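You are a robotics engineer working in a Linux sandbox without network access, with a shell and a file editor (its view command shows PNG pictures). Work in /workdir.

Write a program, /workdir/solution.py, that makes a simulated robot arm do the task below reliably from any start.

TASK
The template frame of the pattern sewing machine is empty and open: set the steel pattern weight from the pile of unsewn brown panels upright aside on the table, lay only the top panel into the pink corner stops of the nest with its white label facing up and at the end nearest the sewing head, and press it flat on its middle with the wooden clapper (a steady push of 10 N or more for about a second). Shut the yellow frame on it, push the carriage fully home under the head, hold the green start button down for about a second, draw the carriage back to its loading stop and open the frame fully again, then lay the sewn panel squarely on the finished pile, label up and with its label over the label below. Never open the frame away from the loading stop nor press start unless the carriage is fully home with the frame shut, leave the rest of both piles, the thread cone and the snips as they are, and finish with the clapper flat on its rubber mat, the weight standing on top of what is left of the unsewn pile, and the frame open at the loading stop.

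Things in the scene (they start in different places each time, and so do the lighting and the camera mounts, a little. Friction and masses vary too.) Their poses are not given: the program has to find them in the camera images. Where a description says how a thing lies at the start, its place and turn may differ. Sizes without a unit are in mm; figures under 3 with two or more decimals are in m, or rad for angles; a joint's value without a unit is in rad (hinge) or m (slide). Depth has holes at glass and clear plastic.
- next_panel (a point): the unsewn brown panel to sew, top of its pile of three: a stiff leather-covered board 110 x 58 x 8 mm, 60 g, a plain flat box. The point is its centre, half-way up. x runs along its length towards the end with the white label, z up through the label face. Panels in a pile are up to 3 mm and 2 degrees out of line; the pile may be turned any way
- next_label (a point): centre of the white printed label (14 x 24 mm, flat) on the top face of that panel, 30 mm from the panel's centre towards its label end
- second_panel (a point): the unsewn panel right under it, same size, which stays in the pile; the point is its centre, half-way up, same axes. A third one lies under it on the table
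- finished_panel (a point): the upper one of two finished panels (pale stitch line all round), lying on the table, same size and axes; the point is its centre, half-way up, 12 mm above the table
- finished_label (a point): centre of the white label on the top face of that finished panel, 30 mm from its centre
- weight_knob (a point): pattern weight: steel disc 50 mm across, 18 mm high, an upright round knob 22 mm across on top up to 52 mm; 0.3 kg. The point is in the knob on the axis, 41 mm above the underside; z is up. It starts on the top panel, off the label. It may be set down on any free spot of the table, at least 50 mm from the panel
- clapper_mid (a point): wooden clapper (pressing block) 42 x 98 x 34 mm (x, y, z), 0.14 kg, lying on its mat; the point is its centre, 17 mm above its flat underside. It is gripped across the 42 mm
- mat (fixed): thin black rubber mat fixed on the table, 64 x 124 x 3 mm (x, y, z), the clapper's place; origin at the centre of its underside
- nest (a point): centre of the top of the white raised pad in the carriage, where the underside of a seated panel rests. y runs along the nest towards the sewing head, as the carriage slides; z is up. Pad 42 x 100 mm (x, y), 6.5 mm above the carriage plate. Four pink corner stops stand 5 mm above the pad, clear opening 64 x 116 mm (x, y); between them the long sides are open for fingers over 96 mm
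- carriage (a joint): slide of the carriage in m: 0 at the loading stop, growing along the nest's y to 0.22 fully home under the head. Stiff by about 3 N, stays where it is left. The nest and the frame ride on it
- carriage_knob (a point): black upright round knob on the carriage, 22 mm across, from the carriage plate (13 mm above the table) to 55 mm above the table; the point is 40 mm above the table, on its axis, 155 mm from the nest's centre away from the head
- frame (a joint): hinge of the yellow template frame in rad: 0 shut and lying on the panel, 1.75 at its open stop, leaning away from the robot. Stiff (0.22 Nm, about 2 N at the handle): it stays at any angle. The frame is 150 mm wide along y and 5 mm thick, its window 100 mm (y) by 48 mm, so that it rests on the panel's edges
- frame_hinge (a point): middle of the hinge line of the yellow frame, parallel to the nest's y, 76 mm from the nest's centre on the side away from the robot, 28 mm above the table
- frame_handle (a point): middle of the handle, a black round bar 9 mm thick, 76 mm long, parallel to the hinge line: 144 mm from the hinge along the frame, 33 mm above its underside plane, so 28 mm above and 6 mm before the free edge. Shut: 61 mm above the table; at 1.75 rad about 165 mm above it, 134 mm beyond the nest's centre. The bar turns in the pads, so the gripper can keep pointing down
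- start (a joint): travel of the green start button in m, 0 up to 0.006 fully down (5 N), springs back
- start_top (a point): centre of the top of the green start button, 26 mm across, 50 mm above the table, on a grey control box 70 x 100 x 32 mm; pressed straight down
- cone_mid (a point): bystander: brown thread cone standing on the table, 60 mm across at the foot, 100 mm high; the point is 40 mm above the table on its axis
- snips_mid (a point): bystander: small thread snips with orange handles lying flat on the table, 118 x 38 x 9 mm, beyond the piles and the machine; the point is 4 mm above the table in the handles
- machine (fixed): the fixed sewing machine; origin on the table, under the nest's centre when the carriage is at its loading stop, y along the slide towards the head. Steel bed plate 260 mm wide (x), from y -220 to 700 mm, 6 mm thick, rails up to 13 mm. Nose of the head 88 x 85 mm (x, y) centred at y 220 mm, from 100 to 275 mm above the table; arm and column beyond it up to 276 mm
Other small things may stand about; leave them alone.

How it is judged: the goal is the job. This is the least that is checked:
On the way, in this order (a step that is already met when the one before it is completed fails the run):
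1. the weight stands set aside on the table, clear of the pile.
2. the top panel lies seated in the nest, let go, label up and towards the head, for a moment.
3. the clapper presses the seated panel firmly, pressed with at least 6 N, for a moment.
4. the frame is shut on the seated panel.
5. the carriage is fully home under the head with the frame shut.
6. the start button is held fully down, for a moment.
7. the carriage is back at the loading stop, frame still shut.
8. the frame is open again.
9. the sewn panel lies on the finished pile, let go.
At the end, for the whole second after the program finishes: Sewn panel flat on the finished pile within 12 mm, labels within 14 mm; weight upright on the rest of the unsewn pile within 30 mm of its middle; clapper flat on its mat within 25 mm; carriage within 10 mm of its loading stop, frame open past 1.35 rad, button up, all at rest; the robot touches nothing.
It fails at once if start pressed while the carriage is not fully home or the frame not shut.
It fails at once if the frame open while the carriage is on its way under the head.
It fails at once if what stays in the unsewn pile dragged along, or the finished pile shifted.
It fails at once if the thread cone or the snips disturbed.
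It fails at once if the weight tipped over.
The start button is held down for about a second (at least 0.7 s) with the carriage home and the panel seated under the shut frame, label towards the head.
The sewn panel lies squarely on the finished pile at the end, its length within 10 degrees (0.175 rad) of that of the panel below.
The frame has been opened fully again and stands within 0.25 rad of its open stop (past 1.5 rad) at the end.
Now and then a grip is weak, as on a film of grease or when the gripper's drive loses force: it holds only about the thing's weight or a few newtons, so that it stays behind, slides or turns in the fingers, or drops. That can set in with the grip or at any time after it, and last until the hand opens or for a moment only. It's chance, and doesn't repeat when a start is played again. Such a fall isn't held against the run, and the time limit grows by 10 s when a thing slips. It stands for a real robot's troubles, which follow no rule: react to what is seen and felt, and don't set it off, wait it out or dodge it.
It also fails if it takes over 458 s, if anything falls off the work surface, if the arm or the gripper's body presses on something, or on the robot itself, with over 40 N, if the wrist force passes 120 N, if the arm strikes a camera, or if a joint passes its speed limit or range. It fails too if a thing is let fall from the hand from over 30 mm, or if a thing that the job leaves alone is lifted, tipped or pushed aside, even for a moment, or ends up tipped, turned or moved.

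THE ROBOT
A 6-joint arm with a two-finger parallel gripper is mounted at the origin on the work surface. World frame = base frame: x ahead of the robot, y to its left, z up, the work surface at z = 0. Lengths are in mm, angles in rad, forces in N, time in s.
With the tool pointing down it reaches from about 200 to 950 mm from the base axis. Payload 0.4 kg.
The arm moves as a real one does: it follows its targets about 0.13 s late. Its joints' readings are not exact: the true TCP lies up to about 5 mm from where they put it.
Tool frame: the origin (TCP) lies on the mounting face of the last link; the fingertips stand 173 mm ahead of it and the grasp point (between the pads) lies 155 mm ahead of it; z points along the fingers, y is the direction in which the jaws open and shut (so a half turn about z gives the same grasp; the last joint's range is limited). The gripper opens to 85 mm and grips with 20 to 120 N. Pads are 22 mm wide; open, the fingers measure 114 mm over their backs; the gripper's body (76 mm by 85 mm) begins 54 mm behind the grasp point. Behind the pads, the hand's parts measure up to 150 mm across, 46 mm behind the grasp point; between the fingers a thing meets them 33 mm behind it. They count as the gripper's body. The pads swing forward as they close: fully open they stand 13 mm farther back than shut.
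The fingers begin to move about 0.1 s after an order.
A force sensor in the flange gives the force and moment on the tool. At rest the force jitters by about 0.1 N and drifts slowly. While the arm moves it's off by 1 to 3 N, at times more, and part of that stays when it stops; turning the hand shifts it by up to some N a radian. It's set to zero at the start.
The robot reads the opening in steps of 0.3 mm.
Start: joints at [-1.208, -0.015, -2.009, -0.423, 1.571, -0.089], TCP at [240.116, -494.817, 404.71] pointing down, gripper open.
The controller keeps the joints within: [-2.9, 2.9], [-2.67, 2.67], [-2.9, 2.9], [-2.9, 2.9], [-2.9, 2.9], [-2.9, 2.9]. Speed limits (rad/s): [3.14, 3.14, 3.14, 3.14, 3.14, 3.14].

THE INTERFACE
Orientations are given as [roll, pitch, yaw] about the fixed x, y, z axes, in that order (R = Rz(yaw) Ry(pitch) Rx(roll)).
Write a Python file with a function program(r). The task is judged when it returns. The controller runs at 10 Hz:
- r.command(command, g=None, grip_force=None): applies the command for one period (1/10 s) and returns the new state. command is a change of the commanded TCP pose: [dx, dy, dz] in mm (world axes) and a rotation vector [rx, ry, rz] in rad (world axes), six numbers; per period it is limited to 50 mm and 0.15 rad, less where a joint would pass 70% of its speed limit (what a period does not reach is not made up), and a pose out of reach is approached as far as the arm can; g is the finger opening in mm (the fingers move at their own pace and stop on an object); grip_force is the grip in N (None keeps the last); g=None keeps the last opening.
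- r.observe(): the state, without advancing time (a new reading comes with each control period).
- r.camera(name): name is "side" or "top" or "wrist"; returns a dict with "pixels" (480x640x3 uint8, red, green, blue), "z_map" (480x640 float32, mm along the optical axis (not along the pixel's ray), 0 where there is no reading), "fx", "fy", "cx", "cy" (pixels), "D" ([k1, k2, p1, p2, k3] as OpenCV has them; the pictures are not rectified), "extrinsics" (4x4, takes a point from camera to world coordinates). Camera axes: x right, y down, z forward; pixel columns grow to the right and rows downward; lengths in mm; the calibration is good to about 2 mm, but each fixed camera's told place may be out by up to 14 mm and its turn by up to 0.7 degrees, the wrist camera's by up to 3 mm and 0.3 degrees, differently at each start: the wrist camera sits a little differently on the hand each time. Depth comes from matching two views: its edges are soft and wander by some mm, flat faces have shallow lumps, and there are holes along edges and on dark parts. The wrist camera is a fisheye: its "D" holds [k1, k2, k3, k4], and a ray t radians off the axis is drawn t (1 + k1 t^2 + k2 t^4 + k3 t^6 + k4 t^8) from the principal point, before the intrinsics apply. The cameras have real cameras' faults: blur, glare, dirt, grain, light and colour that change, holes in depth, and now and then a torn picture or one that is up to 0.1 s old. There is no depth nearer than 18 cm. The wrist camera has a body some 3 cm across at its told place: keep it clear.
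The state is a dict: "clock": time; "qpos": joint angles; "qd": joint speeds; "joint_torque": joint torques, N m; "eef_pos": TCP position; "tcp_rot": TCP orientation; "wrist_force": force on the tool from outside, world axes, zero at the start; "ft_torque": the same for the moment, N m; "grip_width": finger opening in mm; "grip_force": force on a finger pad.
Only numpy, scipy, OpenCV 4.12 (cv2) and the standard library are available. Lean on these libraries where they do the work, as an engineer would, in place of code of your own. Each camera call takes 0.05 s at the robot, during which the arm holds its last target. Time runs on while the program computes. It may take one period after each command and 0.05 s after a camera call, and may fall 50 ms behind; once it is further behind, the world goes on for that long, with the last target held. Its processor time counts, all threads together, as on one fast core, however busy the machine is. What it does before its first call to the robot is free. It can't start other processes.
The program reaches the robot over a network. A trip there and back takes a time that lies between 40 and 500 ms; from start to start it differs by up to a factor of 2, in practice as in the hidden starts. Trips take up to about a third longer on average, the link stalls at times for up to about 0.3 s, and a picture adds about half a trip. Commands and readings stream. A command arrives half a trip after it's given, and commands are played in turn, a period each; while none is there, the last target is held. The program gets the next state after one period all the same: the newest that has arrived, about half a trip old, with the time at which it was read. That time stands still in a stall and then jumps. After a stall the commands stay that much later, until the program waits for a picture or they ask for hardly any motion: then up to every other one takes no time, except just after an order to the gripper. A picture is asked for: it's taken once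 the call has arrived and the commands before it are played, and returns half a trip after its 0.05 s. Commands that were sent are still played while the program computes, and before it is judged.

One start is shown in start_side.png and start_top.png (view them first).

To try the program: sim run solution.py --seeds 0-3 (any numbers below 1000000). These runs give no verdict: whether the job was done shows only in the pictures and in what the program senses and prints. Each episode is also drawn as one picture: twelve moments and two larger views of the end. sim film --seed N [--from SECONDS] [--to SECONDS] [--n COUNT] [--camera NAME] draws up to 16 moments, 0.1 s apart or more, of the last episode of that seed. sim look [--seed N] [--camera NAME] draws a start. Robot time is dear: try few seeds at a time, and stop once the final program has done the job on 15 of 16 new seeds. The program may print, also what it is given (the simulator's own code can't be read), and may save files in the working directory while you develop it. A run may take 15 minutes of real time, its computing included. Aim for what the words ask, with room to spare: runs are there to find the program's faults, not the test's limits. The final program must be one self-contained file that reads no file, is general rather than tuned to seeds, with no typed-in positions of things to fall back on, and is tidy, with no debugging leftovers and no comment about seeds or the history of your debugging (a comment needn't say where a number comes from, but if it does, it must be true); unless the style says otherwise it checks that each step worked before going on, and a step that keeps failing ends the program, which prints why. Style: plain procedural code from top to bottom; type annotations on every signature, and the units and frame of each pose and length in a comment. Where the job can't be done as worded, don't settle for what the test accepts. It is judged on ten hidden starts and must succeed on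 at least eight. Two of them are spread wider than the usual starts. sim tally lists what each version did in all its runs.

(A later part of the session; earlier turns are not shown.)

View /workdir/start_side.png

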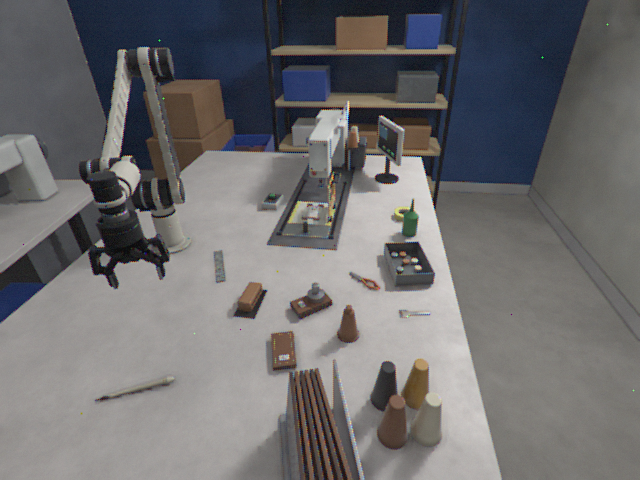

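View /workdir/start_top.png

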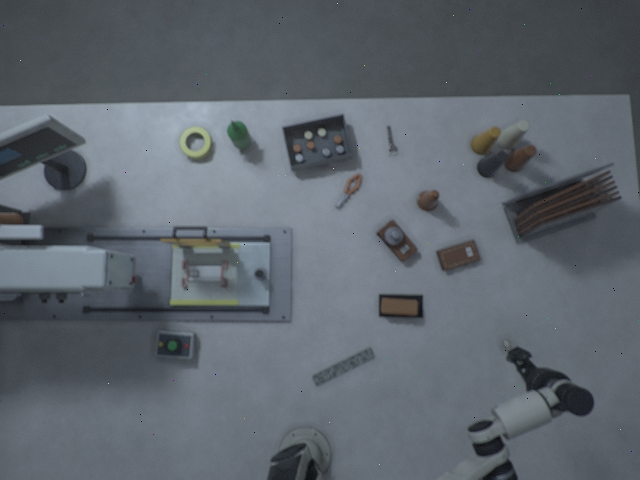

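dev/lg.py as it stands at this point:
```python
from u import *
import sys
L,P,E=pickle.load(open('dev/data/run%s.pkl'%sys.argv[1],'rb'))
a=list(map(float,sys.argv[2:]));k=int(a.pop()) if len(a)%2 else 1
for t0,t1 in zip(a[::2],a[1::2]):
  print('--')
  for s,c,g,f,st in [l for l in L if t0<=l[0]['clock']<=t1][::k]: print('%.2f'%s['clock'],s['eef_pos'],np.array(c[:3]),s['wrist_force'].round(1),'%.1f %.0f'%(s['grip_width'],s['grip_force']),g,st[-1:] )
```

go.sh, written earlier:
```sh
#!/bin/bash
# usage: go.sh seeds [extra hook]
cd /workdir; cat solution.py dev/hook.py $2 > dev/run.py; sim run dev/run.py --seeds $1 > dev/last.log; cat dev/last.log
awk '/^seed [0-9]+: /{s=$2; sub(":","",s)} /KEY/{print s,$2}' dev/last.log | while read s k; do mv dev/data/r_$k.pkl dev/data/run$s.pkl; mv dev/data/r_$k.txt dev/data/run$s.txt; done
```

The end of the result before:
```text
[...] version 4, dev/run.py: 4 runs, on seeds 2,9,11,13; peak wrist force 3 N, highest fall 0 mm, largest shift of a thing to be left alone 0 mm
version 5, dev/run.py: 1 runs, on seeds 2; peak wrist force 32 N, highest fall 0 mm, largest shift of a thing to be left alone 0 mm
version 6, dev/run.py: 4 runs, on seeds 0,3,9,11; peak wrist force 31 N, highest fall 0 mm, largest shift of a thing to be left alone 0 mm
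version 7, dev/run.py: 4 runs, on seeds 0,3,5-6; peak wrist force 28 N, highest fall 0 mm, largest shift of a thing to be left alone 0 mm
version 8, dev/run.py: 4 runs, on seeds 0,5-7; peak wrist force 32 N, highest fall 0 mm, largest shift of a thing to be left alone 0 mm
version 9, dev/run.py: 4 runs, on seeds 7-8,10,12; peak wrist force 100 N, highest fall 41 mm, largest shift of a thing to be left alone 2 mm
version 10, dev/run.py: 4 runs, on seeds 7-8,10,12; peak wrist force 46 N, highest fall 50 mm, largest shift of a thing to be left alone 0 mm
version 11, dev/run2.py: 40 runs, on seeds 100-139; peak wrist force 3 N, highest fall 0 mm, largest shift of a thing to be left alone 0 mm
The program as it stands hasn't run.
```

```bash
cd /workdir && dev/go.sh 200-203
```

```text
seed 200: ran (318.84 s, 1.2 s of it while the program computed)
  peaks (forces smoothed over 0.04 s; joint_speed as a share of its limit): {'wrist_N': 30.27, 'joint_speed': 0.54}
  printed:
    weight set aside
    panel seated
    panel pressed
    panel sewn
    panel on the finished pile
    weight back on the pile: job done
    KEY 57010
seed 201: ran (295.89 s, 1.39 s of it while the program computed)
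  peaks (forces smoothed over 0.04 s; joint_speed as a share of its limit): {'wrist_N': 30.76, 'joint_speed': 0.54}
  printed:
    weight set aside
    panel seated
    panel pressed
    panel sewn
    the panel stayed behind
    panel on the finished pile
    weight back on the pile: job done
    KEY 52488
seed 202: ran (282.07 s, 0.92 s of it while the program computed)
  peaks (forces smoothed over 0.04 s; joint_speed as a share of its limit): {'wrist_N': 31.42, 'joint_speed': 0.61}
  printed:
    weight set aside
    panel seated
    panel pressed
    panel sewn
    panel on the finished pile
    weight back on the pile: job done
    KEY 50848
seed 203: ran (285.13 s, 1.22 s of it while the program computed)
  peaks (forces smoothed over 0.04 s; joint_speed as a share of its limit): {'wrist_N': 29.39, 'joint_speed': 0.53}
  printed:
    the weight stayed behind
    weight set aside
    panel seated
    panel pressed
    panel sewn
    panel on the finished pile
    the weight stayed behind
    weight back on the pile: job done
    KEY 71215
seed 200 drawn, picture: /workdir/pics/film_87_200.png
seed 201 drawn, picture: /workdir/pics/film_87_201.png
seed 202 drawn, picture: /workdir/pics/film_87_202.png
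seed 203 drawn, picture: /workdir/pics/film_87_203.png
4 run
```

```bash
cd /workdir && cat > dev/ends.py <<'EOF'
import sys,glob,cv2,numpy as np
rows=[]
for s in sys.argv[1:]:
    f=sorted(glob.glob('pics/film_*_%s.png'%s),key=lambda p:int(p.split('_')[1]))[-1]
    rows.append(cv2.imread(f)[675:])
cv2.imwrite('dev/a.png',np.vstack(rows));print(np.vstack(rows).shape)
EOF
cat > dev/chk.py <<'EOF'
import sys,pickle,numpy as np
for s in sys.argv[1:]:
    L,P,E=pickle.load(open('dev/data/run%s.pkl'%s,'rb'))
    t=np.array([l[0]['clock'] for l in L]);F=np.array([l[0]['wrist_force'] for l in L]);z=np.array([l[0]['eef_pos'][2] for l in L])
    out=[]
    for name,lim in(('press_panel',10),('press_start',8)):
        idx=np.array([i for i,l in enumerate(L) if name in l[4]])
        if not len(idx): out.append(name+' none');continue
        k=idx[np.argmax(F[idx,2])]
        # unloaded force: last free feel start
        j=k
        while j>idx[0] and not('feel' in L[j][4] and 'feel' not in L[j-1][4]): j-=1
        base=F[j+1:j+4,2].mean()
        a=k
        while F[a-1,2]-base>lim:a-=1
        b=k
        while F[b+1,2]-base>lim:b+=1
        out.append('%s >%dN for %.1fs peak %.1f'%(name,lim,t[b]-t[a],F[k,2]-base))
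    print(s,'; '.join(out))
    for e in E:
        if any(w in e for w in('put_down','swing_held','take(')) and ('False' in e or 'put_down' in e): print('   ',e)
EOF
python3 dev/ends.py 200 201 202 203; python3 dev/chk.py 200 201 202 203; sim tally | tail -2
```

View /workdir/dev/a.png

```text
(1800, 1200, 3)
200 press_panel >10N for 2.0s peak 13.8; press_start >8N for 1.6s peak 24.4
      44.3-  55.2 p7 put_down(weight,[ 305.63 -339.54   49.53    0.  ],12,3.142) -> [ 307.29 -340.51   49.53    0.  ] dFz9 dF13 w42.0
     126.9- 136.5 p16 put_down(panel,[527.09 266.81  25.1    1.51],2.800,0.050) -> [526.29 266.81  25.1    1.5 ] dFz9 dF10 w70.0
     169.3- 179.1 p18 put_down(clapper,[ 433.91 -100.5    34.53    1.72],8,0.200) -> [ 433.71 -102.5    34.53    1.72] dFz25 dF32 w56.9
     282.3- 292.0 p26 put_down(panel,[588.97 -94.45  21.53   1.44],6,0.080) -> [588.97 -94.45  21.53   1.44] dFz9 dF9 w70.0
     305.7- 316.4 p28 put_down(weight,[ 406.17 -268.85   65.77    5.57],12,3.142) -> [ 407.26 -270.18   65.77    5.57] dFz8 dF11 w42.0
201 press_panel >10N for 2.1s peak 13.9; press_start >8N for 1.4s peak 24.6
      39.9-  50.1 p7 put_down(weight,[ 641.18 -276.73   49.55    0.  ],12,3.142) -> [ 642.39 -276.72   49.55    0.  ] dFz7 dF10 w42.0
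      89.2- 100.6 p15 put_down(panel,[481.78 248.47  25.16   1.59],2.800,0.050) -> [481.18 247.47  25.16   1.59] dFz2 dF3 w70.0
     133.1- 143.3 p17 put_down(clapper,[ 376.91 -285.45   34.55    1.74],8,0.200) -> [ 378.31 -287.45   34.55    1.74] dFz15 dF17 w56.9
     235.9- 247.7 p23 take(panel,[481.49 239.35  25.16   1.59],1.592) -> False dFz5 dF6 w43.8
     262.2- 271.6 p26 put_down(panel,[ 436.27 -515.94   21.55    5.37],6,0.080) -> [ 436.87 -515.94   21.55    5.37] dFz7 dF8 w70.0
     283.4- 293.6 p28 put_down(weight,[ 664.25 -151.67   65.42    3.32],12,3.142) -> [ 665.98 -152.34   65.42    3.32] dFz6 dF10 w42.0
202 press_panel >10N for 0.0s peak 18.9; press_start >8N for 1.4s peak 22.8
      43.2-  53.6 p7 put_down(weight,[ 527.02 -279.7    49.62    0.  ],12,3.142) -> [ 528.12 -281.25   49.62    0.  ] dFz7 dF10 w42.0
      89.8-  99.2 p13 put_down(panel,[527.18 218.9   25.12   1.61],2.800,0.050) -> [527.18 218.1   25.12   1.61] dFz9 dF9 w70.0
     130.6- 140.8 p15 put_down(clapper,[ 399.17 -203.48   34.62    1.74],8,0.200) -> [ 400.37 -207.88   34.62    1.76] dFz24 dF31 w56.9
     247.5- 257.0 p23 put_down(panel,[ 661.26 -174.4    21.62    3.3 ],6,0.080) -> [ 661.26 -173.8    21.62    3.3 ] dFz7 dF7 w70.0
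     269.3- 279.8 p25 put_down(weight,[ 425.84 -378.03   65.62    3.77],12,3.142) -> [ 428.76 -378.4    65.62    3.77] dFz7 dF10 w42.0
203 press_panel >10N for 2.5s peak 14.5; press_start >8N for 1.3s peak 23.6
      29.1-  35.9 p6 take(weight,[ 613.31 -176.54   73.54    0.18],-0.347) -> False dFz2 dF3 w0.0
      47.7-  56.6 p8 put_down(weight,[ 612.83 -284.37   49.54    0.  ],12,3.142) -> [ 613.95 -284.98   49.54    0.  ] dFz6 dF10 w42.0
      93.1- 101.6 p16 put_down(panel,[511.86 223.73  25.16   1.51],2.800,0.050) -> [512.46 223.13  25.16   1.53] dFz9 dF10 w70.0
     132.9- 141.6 p18 put_down(clapper,[ 404.76 -280.56   34.54    1.68],8,0.200) -> [ 405.96 -284.56   34.54    1.68] dFz16 dF21 w56.9
     242.4- 250.6 p26 put_down(panel,[ 460.07 -476.8    21.54    5.8 ],6,0.080) -> [ 459.27 -476.8    21.54    5.81] dFz7 dF7 w70.0
     255.4- 262.1 p27 take(weight,[ 612.81 -285.13   49.54    0.  ],-0.524) -> False dFz2 dF2 w0.0
     274.0- 283.2 p29 put_down(weight,[ 632.56 -170.36   65.5     0.2 ],12,3.142) -> [ 634.14 -171.24   65.5     0.2 ] dFz6 dF9 w42.0
version 12, dev/run.py: 4 runs, on seeds 200-203; peak wrist force 31 N, highest fall 3 mm, largest shift of a thing to be left alone 0 mm
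The program as it stands hasn't run.
```

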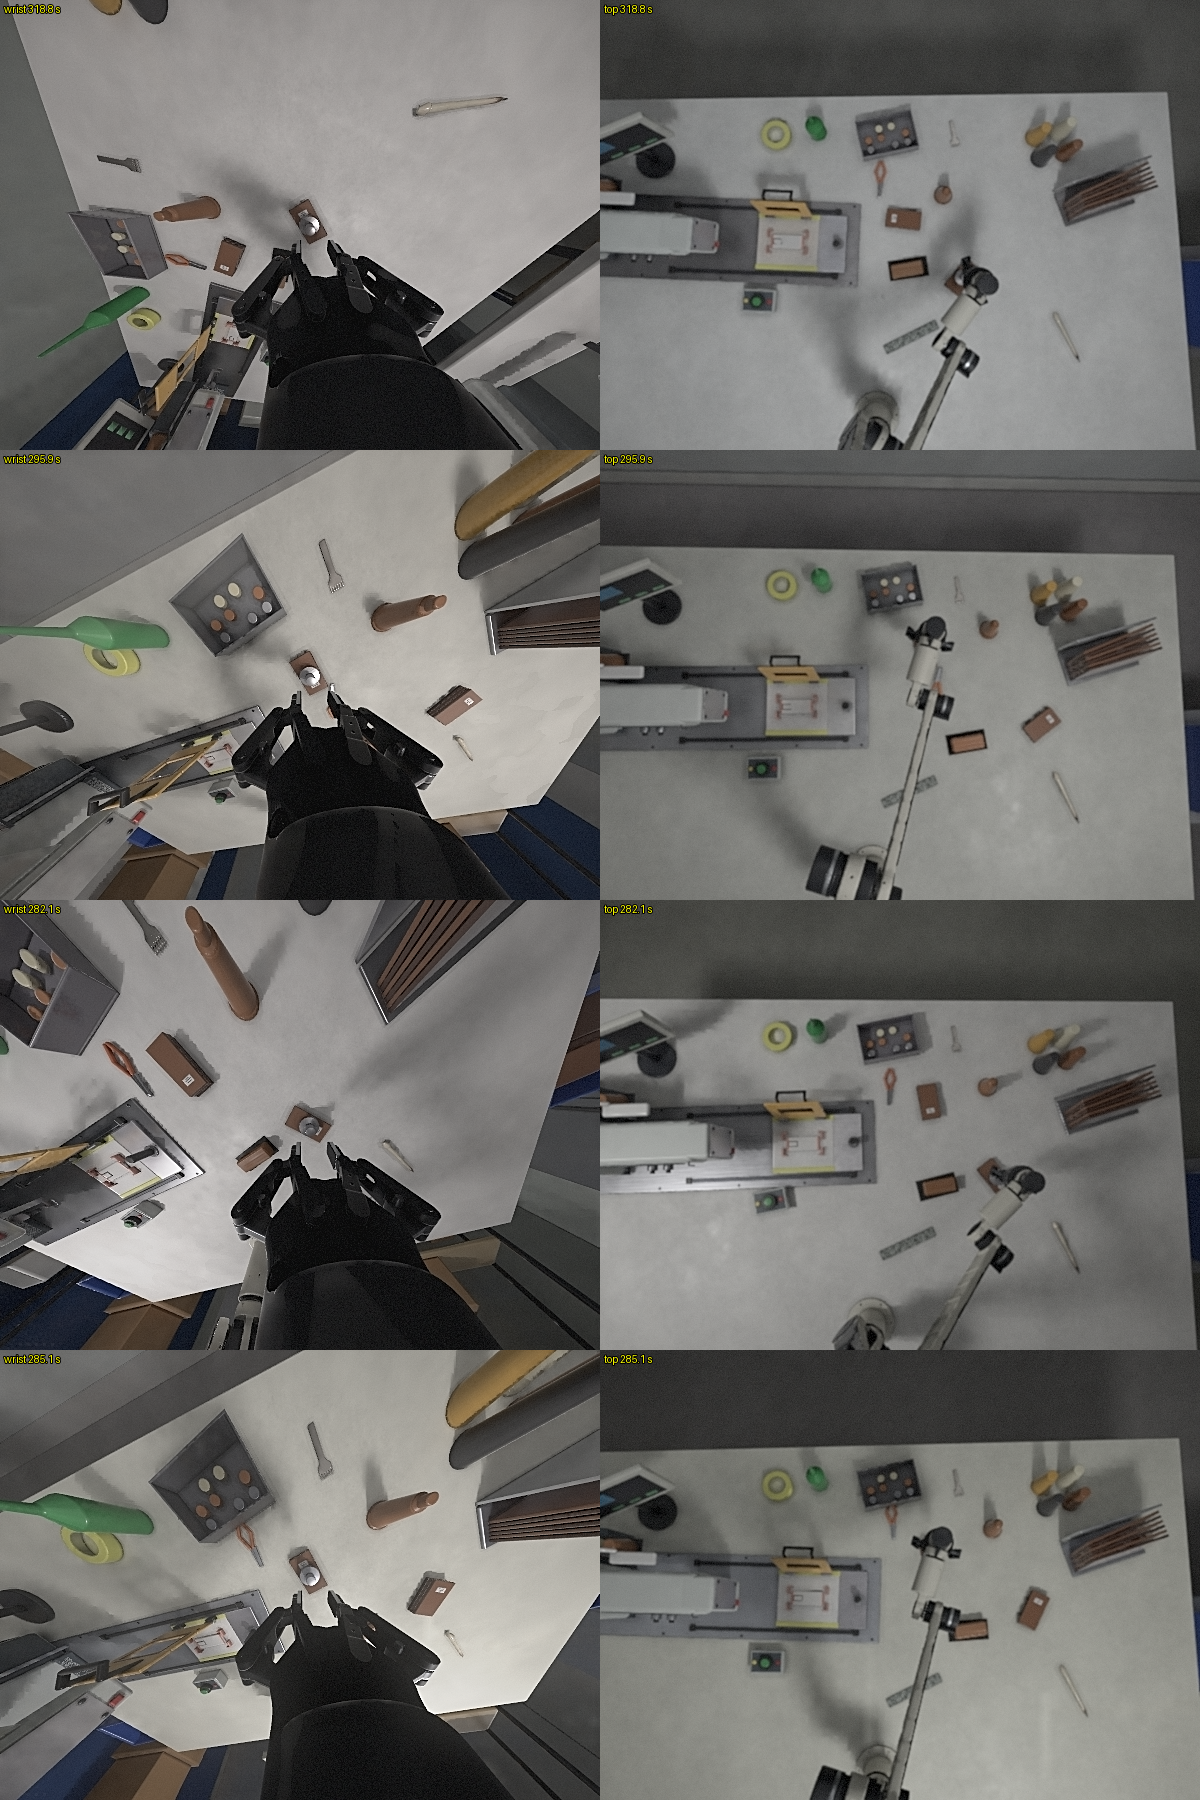

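```bash
cd /workdir && grep -n -E "press_panel|lower\(clapper|feel" dev/data/run202.txt | sed -n 1,20p; python3 dev/lg.py 202 116 125 1; python3 dev/lg.py 202 130 137 1
```

```bash
cd /workdir && python3 dev/lg.py 201 242 248 2; python3 dev/lg.py 200 169 175 1
```

```text
1:   7.5-  12.9 p0     feel([ 0.  0. -1.],0.000,15.000,2.500) -> [ 642.04 -115.89  170.62] dFz5 dF7 w0.0
13:  35.6-  38.3 p6   feel([ 0.  0. -1.],11.000,0,6) -> None dFz1 dF1 w42.0
16:  43.6-  50.7 p6     feel([ 0.  0. -1.],28.852,7,5.500) -> [ 527.18 -279.79  197.96] dFz4 dF7 w20.9
24:  61.8-  65.9 p9     feel([ 0.  0. -1.],0.000,13.000,2.500) -> [526.26 218.56 190.12] dFz4 dF4 w0.0
32:  75.7-  79.0 p11   feel([ 0.  0. -1.],0.000,11.000,2.500) -> [ 425.87 -378.16  194.62] dFz4 dF5 w0.0
34:  80.4-  82.3 p11   feel([ 0.  0. -1.],8.600,0,6) -> None dFz0 dF1 w70.0
38:  91.7-  96.5 p12     feel([ 0.  0. -1.],14.824,7,4.000) -> [527.34 219.17 188.99] dFz6 dF8 w56.3
45: 105.0- 107.8 p14     feel([ 0.  0. -1.],11.000,0,6) -> None dFz1 dF1 w56.9
48: 115.1- 122.2 p14     feel([ 0.  0. -1.],28.600,7,4.000) -> [527.39 218.07 207.62] dFz5 dF7 w41.4
49: 114.8- 122.2 p14   lower(clapper,59.123) -> 0.100 dFz5 dF8 w41.4
50: 103.0- 127.0 p14 press_panel([ 399.17 -203.48   34.62    1.74],[527.18 218.1   25.12   1.61]) -> None dFz19 dF22 w41.4
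52: 131.2- 137.8 p14     feel([ 0.  0. -1.],28.600,7,4.000) -> [ 399.11 -203.39  183.28] dFz7 dF10 w41.4
53: 130.6- 137.8 p14   lower(clapper,34.616) -> 0.262 dFz7 dF11 w41.4
60: 148.2- 151.1 p17   feel([ 0.  0. -1.],13.000,0,6) -> None dFz1 dF2 w24.1
61: 157.0- 164.9 p17     feel([-0.32 -0.01 -0.95],26.644,9,8) -> [458.97 218.61 218.55] dFz14 dF17 w8.0
66: 172.5- 175.0 p18   feel([ 0.  0. -1.],11.000,0,6) -> None dFz1 dF3 w42.0
67: 179.6- 184.7 p18   feel([-0.03  1.    0.  ],6.000,14,8) -> [524.67 277.23 200.49] dFz21 dF12 w21.2
70: 191.6- 196.0 p19   feel([ 0.  0. -1.],6,9,9) -> [356.67 298.52 214.64] dFz14 dF18 w0.0
72: 200.7- 203.4 p19   feel([ 0.  0. -1.],11.000,0,6) -> None dFz2 dF3 w42.0
73: 208.2- 212.1 p19   feel([ 0.03 -1.   -0.  ],6.000,14,8) -> [533.2   56.01 200.78] dFz3 dF9 w21.2
--
116.01 [527.3  218.25 238.33] [0. 0. 0.] [ 0.4  0.4 -1.5] 41.4 41 None ('feel',)
116.15 [527.21 218.23 238.22] [ 0.    0.   -1.12] [ 0.5 -0.2 -1.6] 41.4 41 None ('feel',)
116.25 [527.15 218.22 238.15] [ 0.    0.   -1.12] [ 0.5  0.4 -1.6] 41.4 41 None ('feel',)
116.35 [527.13 218.22 238.11] [ 0.    0.   -1.12] [ 0.5  0.4 -1.8] 41.4 41 None ('feel',)
116.47 [527.14 218.18 238.11] [ 0.    0.   -1.12] [ 0.9  0.1 -1.6] 41.4 41 None ('feel',)
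116.56 [527.11 218.22 238.1 ] [ 0.    0.   -0.22] [ 0.6  0.3 -1.5] 41.4 41 None ('feel',)
116.63 [527.15 218.23 237.93] [ 0.    0.   -0.08] [ 0.4  0.  -1.1] 41.4 41 None ('feel',)
116.71 [527.15 218.2  237.3 ] [ 0.   0.  -0.1] [ 0.7  0.4 -1.3] 41.4 41 None ('feel',)
116.87 [527.16 218.12 235.51] [ 0.    0.   -0.63] [ 0.5  0.7 -2. ] 41.4 41 None ('feel',)
116.92 [527.15 218.05 234.84] [ 0.    0.   -1.12] [ 1.1  0.3 -1.7] 41.4 41 None ('feel',)
117.00 [527.16 218.08 234.03] [ 0.    0.   -1.12] [ 0.9  0.1 -2. ] 41.4 41 None ('feel',)
117.08 [527.16 218.05 233.54] [ 0.    0.   -1.03] [ 0.7  0.2 -1.6] 41.4 41 None ('feel',)
117.24 [527.2  218.06 233.29] [ 0.    0.   -0.49] [ 1.   0.5 -1.3] 41.4 41 None ('feel',)
117.33 [527.21 218.02 233.13] [ 0.    0.   -0.25] [ 0.8  0.4 -1.3] 41.4 41 None ('feel',)
117.47 [527.18 218.07 232.23] [ 0.    0.   -0.16] [ 0.7  0.7 -1.3] 41.4 41 None ('feel',)
117.56 [527.17 218.07 231.22] [ 0.   0.  -0.9] [ 0.7  0.5 -0.9] 41.4 41 None ('feel',)
117.65 [527.16 218.06 230.19] [ 0.    0.   -1.01] [ 1.2  0.1 -1.5] 41.4 41 None ('feel',)
117.75 [527.15 218.04 229.27] [ 0.    0.   -1.03] [ 0.6  0.3 -1.4] 41.4 41 None ('feel',)
117.85 [527.15 218.05 228.78] [ 0.    0.   -0.93] [ 0.5  0.4 -1.4] 41.4 41 None ('feel',)
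117.96 [527.17 218.06 228.52] [ 0.    0.   -0.49] [ 0.9  0.2 -1.3] 41.4 41 None ('feel',)
118.03 [527.22 218.04 228.39] [ 0.    0.   -0.26] [ 0.3  0.4 -1.3] 41.4 41 None ('feel',)
118.15 [527.18 218.09 227.37] [ 0.    0.   -0.13] [ 0.7  0.2 -0.9] 41.4 41 None ('feel',)
118.25 [527.19 218.03 226.39] [ 0.    0.   -1.02] [ 0.6  0.1 -1. ] 41.4 41 None ('feel',)
118.35 [527.19 218.04 225.37] [ 0.    0.   -0.99] [ 1.1  0.2 -0.9] 41.4 41 None ('feel',)
118.44 [527.17 218.05 224.59] [ 0.    0.   -1.01] [ 0.7  0.6 -1.6] 41.4 41 None ('feel',)
118.50 [527.17 218.03 224.24] [ 0.    0.   -0.79] [ 0.7 -0.1 -1.2] 41.4 41 None ('feel',)
118.65 [527.19 218.03 223.8 ] [ 0.    0.   -0.35] [ 0.8  0.4 -1.2] 41.4 41 None ('feel',)
118.74 [527.2  218.04 223.45] [ 0.    0.   -0.44] [ 1.1  0.1 -1.3] 41.4 41 None ('feel',)
118.87 [527.18 218.07 222.36] [ 0.    0.   -0.35] [ 0.6  0.5 -1.1] 41.4 41 None ('feel',)
118.96 [527.17 218.06 221.41] [ 0.   0.  -1.1] [ 0.8  0.4 -1. ] 41.4 41 None ('feel',)
119.03 [527.17 218.07 220.7 ] [ 0.    0.   -0.95] [ 0.4  0.6 -0.8] 41.4 41 None ('feel',)
119.16 [527.16 218.07 219.85] [ 0.   0.  -0.7] [ 0.8  0.2 -1.2] 41.4 41 None ('feel',)
119.26 [527.17 218.04 219.42] [ 0.    0.   -0.85] [ 0.9  0.5 -0.8] 41.4 41 None ('feel',)
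119.33 [527.16 218.05 219.13] [ 0.    0.   -0.43] [ 0.3  0.4 -1.6] 41.4 41 None ('feel',)
119.40 [527.2  218.06 218.86] [ 0.    0.   -0.29] [ 0.7  0.8 -1.5] 41.4 41 None ('feel',)
119.57 [527.17 218.07 217.35] [ 0.    0.   -0.27] [ 0.5  0.5 -1.5] 41.4 41 None ('feel',)
119.67 [527.16 218.06 216.45] [ 0.    0.   -1.12] [ 1.   0.6 -1.4] 41.4 41 None ('feel',)
119.73 [527.16 218.06 215.98] [ 0.    0.   -1.12] [ 0.6  0.9 -1.4] 41.4 41 None ('feel',)
119.82 [527.16 218.05 215.3 ] [ 0.    0.   -0.62] [ 0.9  0.6 -1.6] 41.4 41 None ('feel',)
119.92 [527.18 218.05 214.78] [ 0.    0.   -0.68] [ 0.9  0.1 -1.2] 41.4 41 None ('feel',)
120.07 [527.21 218.04 214.36] [ 0.    0.   -0.52] [ 1.1  0.7 -0.9] 41.4 41 None ('feel',)
120.17 [527.23 218.06 213.75] [ 0.    0.   -0.42] [ 1.2  0.8 -1.1] 41.4 41 None ('feel',)
120.22 [527.22 218.08 213.25] [ 0.    0.   -0.13] [ 0.9  0.8 -1.2] 41.4 41 None ('feel',)
120.36 [527.16 218.05 211.76] [ 0.    0.   -0.08] [ 1.2  0.7 -1.2] 41.4 41 None ('feel',)
120.43 [527.15 218.05 211.23] [ 0.    0.   -0.08] [ 1.2  1.  -1.6] 41.4 41 None ('feel',)
120.53 [527.16 218.06 210.6 ] [ 0.    0.   -0.08] [ 0.4  0.4 -1. ] 41.4 41 None ('feel',)
120.62 [527.18 218.08 210.11] [ 0.    0.   -0.38] [ 1.   0.5 -1.4] 41.4 41 None ('feel',)
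120.75 [527.19 218.04 209.64] [ 0.    0.   -0.38] [ 0.7  0.7 -1.1] 41.4 41 None ('feel',)
120.87 [527.15 218.07 209.43] [ 0.    0.   -0.38] [ 0.5  0.5 -1. ] 41.4 41 None ('feel',)
120.97 [527.19 218.05 209.41] [ 0.    0.   -0.38] [ 0.6  0.7 -1. ] 41.4 41 None ('feel',)
121.05 [527.17 218.09 209.31] [ 0.    0.   -0.08] [ 0.7  0.  -1.1] 41.4 41 None ('feel',)
121.14 [527.2  218.06 209.21] [ 0.   0.  -0.1] [ 0.7  0.6 -1.4] 41.4 41 None ('feel',)
121.22 [527.18 218.07 208.92] [ 0.   0.  -0.1] [ 1.   0.3 -1.4] 41.4 41 None ('feel',)
121.24 [527.18 218.06 208.87] [ 0.    0.   -0.29] [ 0.7  0.4 -1. ] 41.4 41 None ('feel',)
121.43 [527.16 218.09 208.15] [ 0.    0.   -0.08] [ 0.5  0.5 -1.4] 41.4 41 None ('feel',)
121.53 [527.21 218.07 207.92] [ 0.    0.   -0.38] [ 0.4  0.5 -0.8] 41.4 41 None ('feel',)
121.66 [527.25 218.07 207.88] [ 0.    0.   -0.38] [0.7 0.9 0.1] 41.4 41 None ('feel',)
121.70 [527.26 218.05 207.89] [ 0.    0.   -0.21] [ 0.8  0.9 -0.3] 41.4 41 None ('feel',)
121.80 [527.26 218.07 207.84] [ 0.    0.   -0.08] [0.7 1.1 0.7] 41.4 41 None ('feel',)
121.90 [527.33 218.1  207.78] [ 0.    0.   -0.08] [0.2 0.8 1.6] 41.4 41 None ('feel',)
122.06 [527.39 218.07 207.62] [ 0.    0.   -0.08] [-0.3  0.7  3.4] 41.4 41 None ('feel',)
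122.17 [527.46 218.09 207.52] [-0.   -0.    1.29] [-0.5  1.1  5.5] 41.4 41 None ('feel',)
122.27 [527.54 218.09 207.53] [ 0.    0.   -0.57] [-0.7  0.8  7. ] 41.4 42 None ('press_panel',)
122.36 [527.57 218.09 207.53] [ 0.    0.   -0.57] [-0.8 -0.2  7.5] 41.4 42 None ('press_panel',)
122.47 [527.6  218.05 207.51] [0. 0. 0.] [-1.   0.1  7.6] 41.4 42 None ('press_panel',)
122.52 [527.62 218.07 207.57] [0. 0. 0.] [-1.   0.3  8. ] 41.4 42 None ('press_panel',)
122.58 [527.62 218.05 207.52] [0. 0. 0.] [-0.9  0.1  7.8] 41.4 42 None ('press_panel',)
122.77 [527.6  218.05 207.5 ] [0. 0. 0.] [-0.9  0.1  8. ] 41.4 42 None ('press_panel',)
122.86 [527.6  218.09 207.51] [0. 0. 0.] [-0.9  0.2  8.3] 41.4 42 None ('press_panel',)
122.97 [527.64 218.04 207.55] [ 0.    0.   -0.06] [-0.7 -0.   7.8] 41.4 42 None ('press_panel',)
123.01 [527.62 218.06 207.54] [ 0.    0.   -0.07] [-0.8 -0.3  8. ] 41.4 42 None ('press_panel',)
123.10 [527.61 218.03 207.52] [ 0.    0.   -0.07] [-1. -0.  8.] 41.4 42 None ('press_panel',)
123.25 [527.63 218.07 207.55] [ 0.    0.   -0.07] [-0.7  0.1  7.9] 41.4 42 None ('press_panel',)
123.33 [527.62 218.09 207.53] [ 0.    0.   -0.07] [-0.7  0.2  8.1] 41.4 42 None ('press_panel',)
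123.46 [527.6  218.06 207.5 ] [ 0.    0.   -0.07] [-1.   0.4  7.9] 41.4 42 None ('press_panel',)
123.56 [527.61 218.08 207.54] [ 0.    0.   -0.07] [-0.8 -0.   7.9] 41.4 42 None ('press_panel',)
123.65 [527.62 218.05 207.52] [ 0.    0.   -0.07] [-1.3  0.4  8.3] 41.4 42 None ('press_panel',)
123.77 [527.66 218.08 207.56] [ 0.    0.   -0.06] [-1.  -0.1  8.4] 41.4 42 None ('press_panel',)
123.87 [527.66 218.07 207.52] [ 0.    0.   -0.06] [-1.1  0.2  8.6] 41.4 42 None ('press_panel',)
123.96 [527.66 218.09 207.53] [ 0.    0.   -0.06] [-1.  -0.   8.5] 41.4 42 None ('press_panel',)
124.03 [527.69 218.08 207.56] [ 0.    0.   -0.06] [-1.  -0.1  9. ] 41.4 42 None ('press_panel',)
124.15 [527.7  218.12 207.52] [ 0.    0.   -0.06] [-1.2 -0.2  9.3] 41.4 42 None ('press_panel',)
124.25 [527.75 218.12 207.58] [ 0.    0.   -0.05] [-1.1 -0.4  9.7] 41.4 42 None ('press_panel',)
124.35 [527.74 218.11 207.55] [ 0.    0.   -0.05] [-0.9 -0.3 10.2] 41.4 42 None ('press_panel',)
124.46 [527.75 218.12 207.55] [ 0.    0.   -0.04] [-1.5 -0.4 10.4] 41.4 42 None ('press_panel',)
124.56 [527.79 218.11 207.56] [ 0.    0.   -0.04] [-1.3 -0.2 10.2] 41.4 42 None ('press_panel',)
124.67 [527.78 218.13 207.53] [ 0.    0.   -0.04] [-1.2 -0.2 10.6] 41.4 42 None ('press_panel',)
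124.72 [527.79 218.11 207.57] [ 0.    0.   -0.04] [-1.3 -0.1 10.8] 41.4 42 None ('press_panel',)
124.79 [527.78 218.12 207.56] [ 0.    0.   -0.04] [-1.3 -0.5 10.6] 41.4 42 None ('press_panel',)
124.96 [527.81 218.12 207.55] [ 0.    0.   -0.04] [-1.6 -0.1 11. ] 41.4 42 None ('press_panel',)
--
130.03 [ 406.96 -145.53  253.88] [0. 0. 0.] [ 0.5  2.  -2.4] 41.4 41 None ('carry',)
130.14 [ 402.68 -170.94  253.91] [0. 0. 0.] [-0.1  0.5 -3. ] 41.4 41 None ('carry',)
130.24 [ 399.93 -187.28  253.97] [0. 0. 0.] [ 1.2 -0.1 -2.9] 41.4 41 None ('carry',)
130.35 [ 398.25 -198.07  254.05] [0. 0. 0.] [ 0.4  0.5 -2.1] 41.4 41 None ('carry',)
130.43 [ 398.09 -201.72  254.18] [0. 0. 0.] [ 0.3  0.2 -1.6] 41.4 41 None ('carry',)
130.53 [ 398.4  -202.95  254.27] [0. 0. 0.] [ 0.1  0.5 -1.7] 41.4 41 None ('carry',)
130.63 [ 398.71 -203.18  254.28] [0. 0. 0.] [ 0.5  0.4 -1.2] 41.4 41 None ('carry',)
130.73 [ 398.92 -203.32  254.32] [ 0.    0.   -2.74] [ 0.6  0.6 -1.8] 41.4 41 None ('lower',)
130.86 [ 399.04 -203.4   254.35] [ 0.    0.   -7.48] [ 0.4  0.5 -1.5] 41.4 41 None ('lower',)
130.90 [ 399.08 -203.41  254.39] [  0.     0.   -10.21] [ 0.7  0.3 -1.7] 41.4 41 None ('lower',)
131.02 [ 399.14 -203.44  254.4 ] [  0.     0.   -10.21] [ 0.4  0.3 -1.7] 41.4 41 None ('lower',)
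131.12 [ 399.14 -203.44  254.39] [ 0.    0.   -7.48] [ 0.4  0.6 -2.1] 41.4 41 None ('lower',)
131.22 [ 399.24 -203.51  254.2 ] [ 0.    0.   -2.74] [ 0.3  0.4 -2. ] 41.4 41 None ('lower',)
131.35 [ 400.29 -203.99  251.3 ] [0. 0. 0.] [ 0.6 -0.3 -1.1] 41.4 41 None ('feel',)
131.45 [ 400.8  -203.99  244.31] [0. 0. 0.] [ 1.3 -0.  -1.1] 41.4 41 None ('feel',)
131.54 [ 400.74 -203.71  235.07] [0. 0. 0.] [0.4 0.9 0.1] 41.4 41 None ('feel',)
131.65 [ 400.62 -203.58  224.65] [0. 0. 0.] [ 0.5  0.  -1.8] 41.4 41 None ('feel',)
131.77 [ 400.19 -203.56  217.08] [0. 0. 0.] [ 1.2  0.5 -1.7] 41.4 41 None ('feel',)
131.87 [ 399.71 -203.7   214.58] [0. 0. 0.] [ 0.8  0.2 -2. ] 41.4 41 None ('feel',)
131.97 [ 399.41 -203.89  214.1 ] [0. 0. 0.] [ 0.9  0.3 -1.7] 41.4 41 None ('feel',)
132.07 [ 399.29 -203.86  213.96] [0. 0. 0.] [ 0.8  0.5 -1.2] 41.4 41 None ('feel',)
132.16 [ 399.2  -203.8   213.87] [0. 0. 0.] [ 0.4  0.5 -1.1] 41.4 41 None ('feel',)
132.24 [ 399.15 -203.76  213.79] [ 0.    0.   -1.12] [ 0.5  0.5 -1.4] 41.4 41 None ('feel',)
132.36 [ 399.11 -203.72  213.73] [ 0.    0.   -1.12] [ 0.7  0.3 -1.2] 41.4 41 None ('feel',)
132.45 [ 399.07 -203.72  213.64] [ 0.    0.   -1.12] [ 0.6  0.4 -1.4] 41.4 41 None ('feel',)
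132.50 [ 399.07 -203.7   213.64] [ 0.    0.   -1.12] [ 0.7  0.4 -1.4] 41.4 41 None ('feel',)
132.65 [ 399.08 -203.7   213.62] [ 0.    0.   -0.23] [ 0.6  0.3 -1.5] 41.4 41 None ('feel',)
132.77 [ 399.08 -203.72  213.15] [ 0.    0.   -0.08] [ 0.5  0.3 -1.1] 41.4 41 None ('feel',)
132.85 [ 399.05 -203.69  212.27] [ 0.    0.   -0.41] [ 0.4  0.4 -1.6] 41.4 41 None ('feel',)
132.96 [ 399.06 -203.7   211.09] [ 0.    0.   -0.88] [ 0.5  0.7 -1. ] 41.4 41 None ('feel',)
133.06 [ 399.03 -203.69  209.95] [ 0.    0.   -1.12] [ 0.2  0.4 -1.4] 41.4 41 None ('feel',)
133.17 [ 399.03 -203.68  209.09] [ 0.    0.   -1.12] [ 0.8  0.8 -1.4] 41.4 41 None ('feel',)
133.24 [ 399.04 -203.66  208.87] [ 0.    0.   -0.93] [ 0.4  0.3 -1.4] 41.4 41 None ('feel',)
133.33 [ 399.07 -203.68  208.74] [ 0.    0.   -0.22] [ 0.4  0.4 -1.2] 41.4 41 None ('feel',)
133.47 [ 399.15 -203.6   208.1 ] [ 0.    0.   -0.12] [ 0.   0.2 -2. ] 41.4 41 None ('feel',)
133.56 [ 399.15 -203.52  207.24] [ 0.    0.   -0.65] [ 0.5  0.4 -1.9] 41.4 41 None ('feel',)
133.62 [ 399.14 -203.52  206.51] [ 0.    0.   -0.86] [ 0.5  0.5 -1.6] 41.4 41 None ('feel',)
133.77 [ 399.15 -203.48  204.98] [ 0.    0.   -0.73] [ 0.8  0.2 -1.2] 41.4 41 None ('feel',)
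133.86 [ 399.15 -203.44  204.36] [ 0.    0.   -1.12] [ 0.5 -0.1 -1.6] 41.4 41 None ('feel',)
133.95 [ 399.15 -203.48  204.09] [ 0.    0.   -1.02] [ 0.6  0.2 -1.3] 41.4 41 None ('feel',)
134.05 [ 399.17 -203.5   203.83] [ 0.    0.   -0.28] [ 0.5  0.3 -1.3] 41.4 41 None ('feel',)
134.15 [ 399.17 -203.5   203.19] [ 0.    0.   -0.25] [ 0.1  0.2 -1.1] 41.4 41 None ('feel',)
134.26 [ 399.15 -203.5   202.33] [ 0.    0.   -0.65] [ 0.5  0.1 -1.2] 41.4 41 None ('feel',)
134.35 [ 399.18 -203.49  201.53] [ 0.    0.   -0.86] [ 0.9  0.6 -1.3] 41.4 41 None ('feel',)
134.45 [ 399.16 -203.47  200.49] [ 0.   0.  -0.8] [ 0.4  0.4 -1.4] 41.4 41 None ('feel',)
134.56 [ 399.14 -203.47  199.6 ] [ 0.    0.   -1.04] [ 0.4 -0.3 -1.4] 41.4 41 None ('feel',)
134.66 [ 399.16 -203.5   199.26] [ 0.    0.   -0.88] [ 0.4  0.2 -1.6] 41.4 41 None ('feel',)
134.70 [ 399.17 -203.49  199.15] [ 0.    0.   -0.34] [ 0.8 -0.1 -1.2] 41.4 41 None ('feel',)
134.83 [ 399.18 -203.51  198.41] [ 0.    0.   -0.11] [ 0.6  0.2 -1.3] 41.4 41 None ('feel',)
134.97 [ 399.17 -203.48  197.31] [ 0.    0.   -0.74] [ 0.9  0.5 -1.2] 41.4 41 None ('feel',)
135.03 [ 399.16 -203.47  196.81] [ 0.   0.  -1.1] [ 0.6  0.1 -1.1] 41.4 41 None ('feel',)
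135.12 [ 399.16 -203.48  195.84] [ 0.   0.  -0.5] [ 0.2  0.6 -1.5] 41.4 41 None ('feel',)
135.27 [ 399.12 -203.46  194.76] [ 0.    0.   -0.97] [ 0.5  0.8 -1.1] 41.4 41 None ('feel',)
135.36 [ 399.15 -203.47  194.49] [ 0.    0.   -1.08] [ 0.4 -0.  -1.1] 41.4 41 None ('feel',)
135.46 [ 399.17 -203.51  194.15] [ 0.    0.   -0.27] [ 0.4  0.4 -0.9] 41.4 41 None ('feel',)
135.54 [ 399.21 -203.53  193.57] [ 0.    0.   -0.34] [ 1.1  0.4 -1.7] 41.4 41 None ('feel',)
135.64 [ 399.14 -203.46  192.6 ] [ 0.    0.   -0.57] [ 0.8 -0.2 -1.5] 41.4 41 None ('feel',)
135.70 [ 399.12 -203.47  192.18] [ 0.    0.   -0.98] [ 0.7 -0.2 -1.7] 41.4 41 None ('feel',)
135.85 [ 399.17 -203.48  190.89] [ 0.    0.   -0.42] [ 0.3  0.  -1.3] 41.4 41 None ('feel',)
135.89 [ 399.15 -203.47  190.47] [ 0.    0.   -1.12] [-0.2 -0.3 -1.3] 41.4 41 None ('feel',)
135.99 [ 399.15 -203.5   189.9 ] [ 0.    0.   -0.59] [ 0.7  0.3 -1.4] 41.4 41 None ('feel',)
136.16 [ 399.16 -203.48  189.23] [ 0.    0.   -0.56] [ 0.4 -0.2 -1.3] 41.4 41 None ('feel',)
136.26 [ 399.18 -203.5   188.57] [ 0.    0.   -0.13] [ 0.4 -0.  -1.2] 41.4 41 None ('feel',)
136.36 [ 399.13 -203.49  187.77] [ 0.    0.   -0.08] [ 0.3  0.6 -2. ] 41.4 41 None ('feel',)
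136.47 [ 399.15 -203.47  186.98] [ 0.    0.   -0.08] [ 0.6  0.5 -1.7] 41.4 41 None ('feel',)
136.54 [ 399.16 -203.44  186.34] [ 0.    0.   -0.08] [ 0.2  0.2 -1.3] 41.4 41 None ('feel',)
136.66 [ 399.14 -203.49  185.59] [ 0.    0.   -0.19] [ 0.3  0.5 -1.6] 41.4 41 None ('feel',)
136.74 [ 399.16 -203.49  185.22] [ 0.    0.   -0.38] [ 0.5  0.4 -1.7] 41.4 41 None ('feel',)
136.83 [ 399.14 -203.48  184.99] [ 0.    0.   -0.38] [ 0.6  0.2 -1.4] 41.4 41 None ('feel',)
136.96 [ 399.17 -203.5   184.93] [ 0.    0.   -0.38] [ 0.3  0.1 -1.7] 41.4 41 None ('feel',)
```

```text
--
242.01 [433.06 147.63 289.51] [1.86 3.54 0.  ] [ 0.1 -3.1  0.5] 70.0 0 None ('take',)
242.11 [445.77 171.84 289.5 ] [  0.     0.   -10.11] [-0.7 -3.   0.5] 70.0 0 None ('take',)
242.42 [474.43 230.57 289.95] [  0.     0.   -17.84] [-0.2 -1.  -0.6] 70.0 0 None ('take',)
242.62 [480.25 239.61 289.83] [  0.     0.   -15.12] [-0.8 -1.9  0.8] 70.0 0 None ('take',)
242.82 [482.46 240.38 282.37] [ 0.    0.   -3.55] [-0.9 -2.5  1.1] 70.0 0 None ('take',)
242.99 [482.65 240.45 258.91] [0. 0. 0.] [-0.1 -1.7  1.3] 70.0 0 None ('take',)
243.22 [482.46 240.4  219.14] [0. 0. 0.] [-1.4 -2.7  0.5] 70.0 0 None ('feel',)
243.40 [482.21 239.91 201.08] [0. 0. 0.] [-0.9 -3.  -1. ] 70.0 0 None ('feel',)
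243.61 [482.18 238.95 197.38] [0. 0. 0.] [-0.7 -2.6 -0.1] 70.0 0 None ('feel',)
243.81 [481.99 238.7  197.12] [0. 0. 0.] [-0.1 -2.2 -0.2] 70.0 0 None ('feel',)
244.03 [481.82 238.69 196.85] [ 0.    0.   -1.12] [-0.7 -2.9 -0.5] 70.0 0 None ('feel',)
244.22 [481.61 239.04 196.75] [ 0.    0.   -1.12] [-0.6 -2.7 -0.2] 70.0 0 None ('feel',)
244.40 [481.53 239.29 196.32] [ 0.    0.   -0.08] [-0.8 -3.   0.2] 70.0 0 None ('feel',)
244.62 [481.41 239.38 193.85] [ 0.    0.   -1.07] [-0.5 -2.6 -0.1] 70.0 0 None ('feel',)
244.79 [481.4  239.32 192.22] [ 0.    0.   -1.08] [-0.6 -2.5 -0. ] 70.0 0 None ('feel',)
244.99 [481.42 239.37 191.66] [-0. -0.  0.] [-0.7 -2.4  0.1] 70.0 0 None ('feel',)
245.18 [481.46 239.4  190.26] [-0. -0.  0.] [-0.6 -2.5  0.3] 70.0 0 None ('feel',)
245.41 [481.38 239.37 188.18] [-0. -0.  0.] [-0.4 -2.8  0.1] 70.0 0 None ('feel',)
245.62 [481.43 239.34 188.12] [0. 0. 0.] [-0.2 -2.8  0.1] 70.0 0 0.0 ('take',)
245.81 [481.42 239.33 188.09] [0. 0. 0.] [-0.6 -2.7 -0.1] 70.0 0 None ('take',)
245.97 [481.41 239.36 188.11] [0. 0. 0.] [-0.5 -2.9  0.1] 70.0 0 None ('take',)
246.17 [481.69 239.52 188.8 ] [0. 0. 0.] [ 0.2 -2.2  3.1] 56.3 44 None ('take',)
246.40 [481.62 239.37 188.61] [0. 0. 0.] [-0.9 -2.6  2.4] 56.3 43 None ('take',)
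246.62 [481.67 239.37 188.58] [0.   0.   1.99] [-0.2 -2.3  3.8] 56.3 44 None ('take',)
246.78 [481.69 239.35 188.58] [0.   0.   4.81] [ 0.1 -2.1  4.4] 56.3 44 None ('take',)
246.97 [481.68 239.36 188.55] [0. 0. 0.] [ 0.2 -2.2  5.3] 56.3 44 None ('take',)
247.16 [481.25 239.17 188.7 ] [0. 0. 0.] [-1.  -2.4 -0.4] 56.3 43 None ('take',)
247.42 [480.71 238.93 198.33] [0. 0. 0.] [-0.5 -2.6 -0.2] 56.3 43 None ('take',)
247.62 [480.64 238.87 200.38] [0. 0. 0.] [-0.5 -2.7 -0. ] 57.8 3 None ('take',)
247.81 [481.18 239.13 201.34] [0. 0. 0.] [-0.8 -2.7 -0. ] 30.7 0 70 ()
247.99 [481.33 239.3  201.59] [0. 0. 0.] [-1.  -2.7 -0.4] 1.5 0 None ()
--
169.00 [431.25 -85.1  253.35] [0. 0. 0.] [-0.5 -0.6 -2.9] 41.4 41 None ('carry',)
169.07 [431.66 -93.37 253.35] [0. 0. 0.] [-1.3 -0.2 -1.8] 41.4 41 None ('carry',)
169.20 [432.48 -99.29 253.54] [0. 0. 0.] [-0.2 -0.1 -1.4] 41.4 41 None ('carry',)
169.30 [ 433.   -100.16  253.58] [0. 0. 0.] [-0.6  0.1 -1.3] 41.4 41 None ('carry',)
169.38 [ 433.33 -100.28  253.58] [ 0.   0.  -2.7] [-0.7  0.4 -1.8] 41.4 41 None ('lower',)
169.45 [ 433.5  -100.34  253.65] [ 0.    0.   -7.37] [-0.8  0.1 -1.5] 41.4 41 None ('lower',)
169.55 [ 433.67 -100.41  253.64] [  0.     0.   -10.07] [-0.8  0.2 -1.6] 41.4 41 None ('lower',)
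169.62 [ 433.75 -100.43  253.68] [  0.     0.   -10.07] [-0.7  0.2 -1.5] 41.4 41 None ('lower',)
169.78 [ 433.83 -100.44  253.66] [ 0.    0.   -7.37] [-0.9  0.2 -1.7] 41.4 41 None ('lower',)
169.89 [ 434.09 -100.52  253.18] [ 0.   0.  -2.7] [-0.5  0.  -1.2] 41.4 41 None ('lower',)
170.00 [ 435.18 -100.72  250.29] [0. 0. 0.] [-0.7  1.  -1.6] 41.4 41 None ('feel',)
170.10 [ 435.57 -100.54  242.97] [0. 0. 0.] [-0.9 -0.7 -0.3] 41.4 41 None ('feel',)
170.19 [ 435.45 -100.31  233.79] [0. 0. 0.] [ 0.8 -0.2 -0.5] 41.4 41 None ('feel',)
170.30 [ 435.33 -100.26  223.74] [0. 0. 0.] [-0.7  0.2 -1.5] 41.4 41 None ('feel',)
170.38 [ 435.03 -100.31  218.52] [0. 0. 0.] [-0.3  0.7 -2.2] 41.4 41 None ('feel',)
170.45 [ 434.67 -100.5   215.48] [0. 0. 0.] [-0.4  0.1 -1.7] 41.4 41 None ('feel',)
170.59 [ 434.25 -100.92  214.03] [0. 0. 0.] [-0.1  0.2 -1.3] 41.4 41 None ('feel',)
170.64 [ 434.16 -100.98  213.94] [0. 0. 0.] [-0.4  0.1 -1.3] 41.4 41 None ('feel',)
170.71 [ 434.06 -100.93  213.84] [0. 0. 0.] [-0.1  0.2 -1.2] 41.4 41 None ('feel',)
170.88 [ 433.91 -100.85  213.69] [ 0.    0.   -1.12] [ 0.2  0.5 -1.3] 41.4 41 None ('feel',)
170.97 [ 433.86 -100.86  213.61] [ 0.    0.   -1.12] [ 0.   0.2 -1.6] 41.4 41 None ('feel',)
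171.07 [ 433.83 -100.84  213.53] [ 0.    0.   -1.12] [ 0.3  0.4 -1.3] 41.4 41 None ('feel',)
171.18 [ 433.82 -100.85  213.54] [ 0.    0.   -1.12] [-0.1  0.3 -1.4] 41.4 41 None ('feel',)
171.28 [ 433.82 -100.85  213.51] [ 0.   0.  -0.3] [-0.2  0.1 -1.3] 41.4 41 None ('feel',)
171.39 [ 433.85 -100.87  213.19] [ 0.    0.   -0.08] [-0.   0.2 -1.2] 41.4 41 None ('feel',)
171.50 [ 433.8  -100.83  212.12] [ 0.    0.   -0.27] [ 0.2 -0.1 -1. ] 41.4 41 None ('feel',)
171.59 [ 433.81 -100.72  211.07] [ 0.    0.   -1.07] [ 0.1 -0.2 -0.9] 41.4 41 None ('feel',)
171.69 [ 433.84 -100.66  209.95] [ 0.    0.   -1.05] [-0.2  0.1 -1.3] 41.4 41 None ('feel',)
171.78 [ 433.83 -100.59  209.11] [ 0.    0.   -1.12] [ 0.  -0.1 -1.7] 41.4 41 None ('feel',)
171.85 [ 433.84 -100.51  208.78] [ 0.    0.   -0.84] [ 0.3  0.3 -1.2] 41.4 41 None ('feel',)
171.93 [ 433.86 -100.51  208.61] [ 0.    0.   -0.33] [-0.  -0.2 -1.7] 41.4 41 None ('feel',)
172.04 [ 433.9  -100.51  208.41] [ 0.    0.   -0.17] [-0.1 -0.4 -1.6] 41.4 41 None ('feel',)
172.19 [ 433.88 -100.52  207.13] [ 0.   0.  -0.2] [-0.6 -0.  -1.6] 41.4 41 None ('feel',)
172.28 [ 433.88 -100.5   206.24] [ 0.    0.   -1.12] [ 0.   0.1 -1.3] 41.4 41 None ('feel',)
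172.38 [ 433.87 -100.52  205.2 ] [ 0.    0.   -1.04] [-0.   0.4 -1.8] 41.4 41 None ('feel',)
172.49 [ 433.86 -100.48  204.28] [ 0.    0.   -1.04] [-0.3 -0.1 -1.5] 41.4 41 None ('feel',)
172.53 [ 433.85 -100.53  204.12] [ 0.    0.   -0.93] [-0.2  0.1 -1.6] 41.4 41 None ('feel',)
172.61 [ 433.86 -100.52  203.88] [ 0.    0.   -0.16] [-0.4  0.3 -1.5] 41.4 41 None ('feel',)
172.72 [ 433.89 -100.51  203.67] [ 0.    0.   -0.24] [-0.2 -0.2 -1.1] 41.4 41 None ('feel',)
172.86 [ 433.9  -100.51  202.66] [ 0.    0.   -0.21] [-0.3  0.  -1.1] 41.4 41 None ('feel',)
172.94 [ 433.87 -100.5   201.77] [ 0.    0.   -1.01] [-0.6 -0.2 -1.2] 41.4 41 None ('feel',)
173.04 [ 433.86 -100.47  200.72] [ 0.    0.   -0.89] [-0.6 -0.1 -1.3] 41.4 41 None ('feel',)
173.20 [ 433.85 -100.48  199.48] [ 0.    0.   -1.05] [-0.2  0.4 -1.6] 41.4 41 None ('feel',)
173.28 [ 433.87 -100.5   199.26] [ 0.    0.   -1.12] [-0.5 -0.  -1.1] 41.4 41 None ('feel',)
173.38 [ 433.88 -100.5   199.01] [ 0.    0.   -0.33] [-0.6  0.2 -1.7] 41.4 41 None ('feel',)
173.50 [ 433.91 -100.5   198.51] [ 0.    0.   -0.25] [ 0.  -0.2 -1.4] 41.4 41 None ('feel',)
173.60 [ 433.88 -100.49  197.61] [ 0.   0.  -0.5] [-0.7 -0.4 -1.3] 41.4 41 None ('feel',)
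173.68 [ 433.87 -100.51  196.83] [ 0.   0.  -0.9] [-0.6 -0.1 -1.3] 41.4 41 None ('feel',)
173.79 [ 433.87 -100.49  195.71] [ 0.    0.   -0.78] [-0.7 -0.2 -1.2] 41.4 41 None ('feel',)
173.87 [ 433.87 -100.5   194.98] [ 0.    0.   -1.12] [-0.5  0.5 -1.2] 41.4 41 None ('feel',)
173.96 [ 433.87 -100.48  194.49] [ 0.    0.   -0.73] [-0.1  0.1 -1.1] 41.4 41 None ('feel',)
174.06 [ 433.87 -100.51  194.17] [ 0.    0.   -0.49] [-0.2  0.4 -1.4] 41.4 41 None ('feel',)
174.18 [ 433.9  -100.5   193.58] [ 0.    0.   -0.32] [-0.2  0.3 -1.5] 41.4 41 None ('feel',)
174.30 [ 433.89 -100.51  192.61] [ 0.   0.  -0.6] [ 0.  -0.2 -0.9] 41.4 41 None ('feel',)
174.40 [ 433.9  -100.51  191.7 ] [ 0.    0.   -0.97] [-0.5 -0.6 -0.5] 41.4 41 None ('feel',)
174.47 [ 433.86 -100.49  190.94] [ 0.    0.   -0.91] [-0.4  0.  -1.1] 41.4 41 None ('feel',)
174.60 [ 433.85 -100.49  190.02] [ 0.    0.   -0.76] [-0.6  0.  -1.1] 41.4 41 None ('feel',)
174.68 [ 433.85 -100.49  189.67] [ 0.    0.   -0.92] [-0.  -0.4 -1.2] 41.4 41 None ('feel',)
174.77 [ 433.89 -100.53  189.35] [ 0.    0.   -0.28] [ 0.1 -0.1 -1.3] 41.4 41 None ('feel',)
174.89 [ 433.9  -100.5   188.53] [ 0.    0.   -0.08] [-0.1 -0.1 -1. ] 41.4 41 None ('feel',)
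174.99 [ 433.89 -100.49  187.67] [ 0.    0.   -0.08] [-0.2 -0.4 -1.3] 41.4 41 None ('feel',)
```

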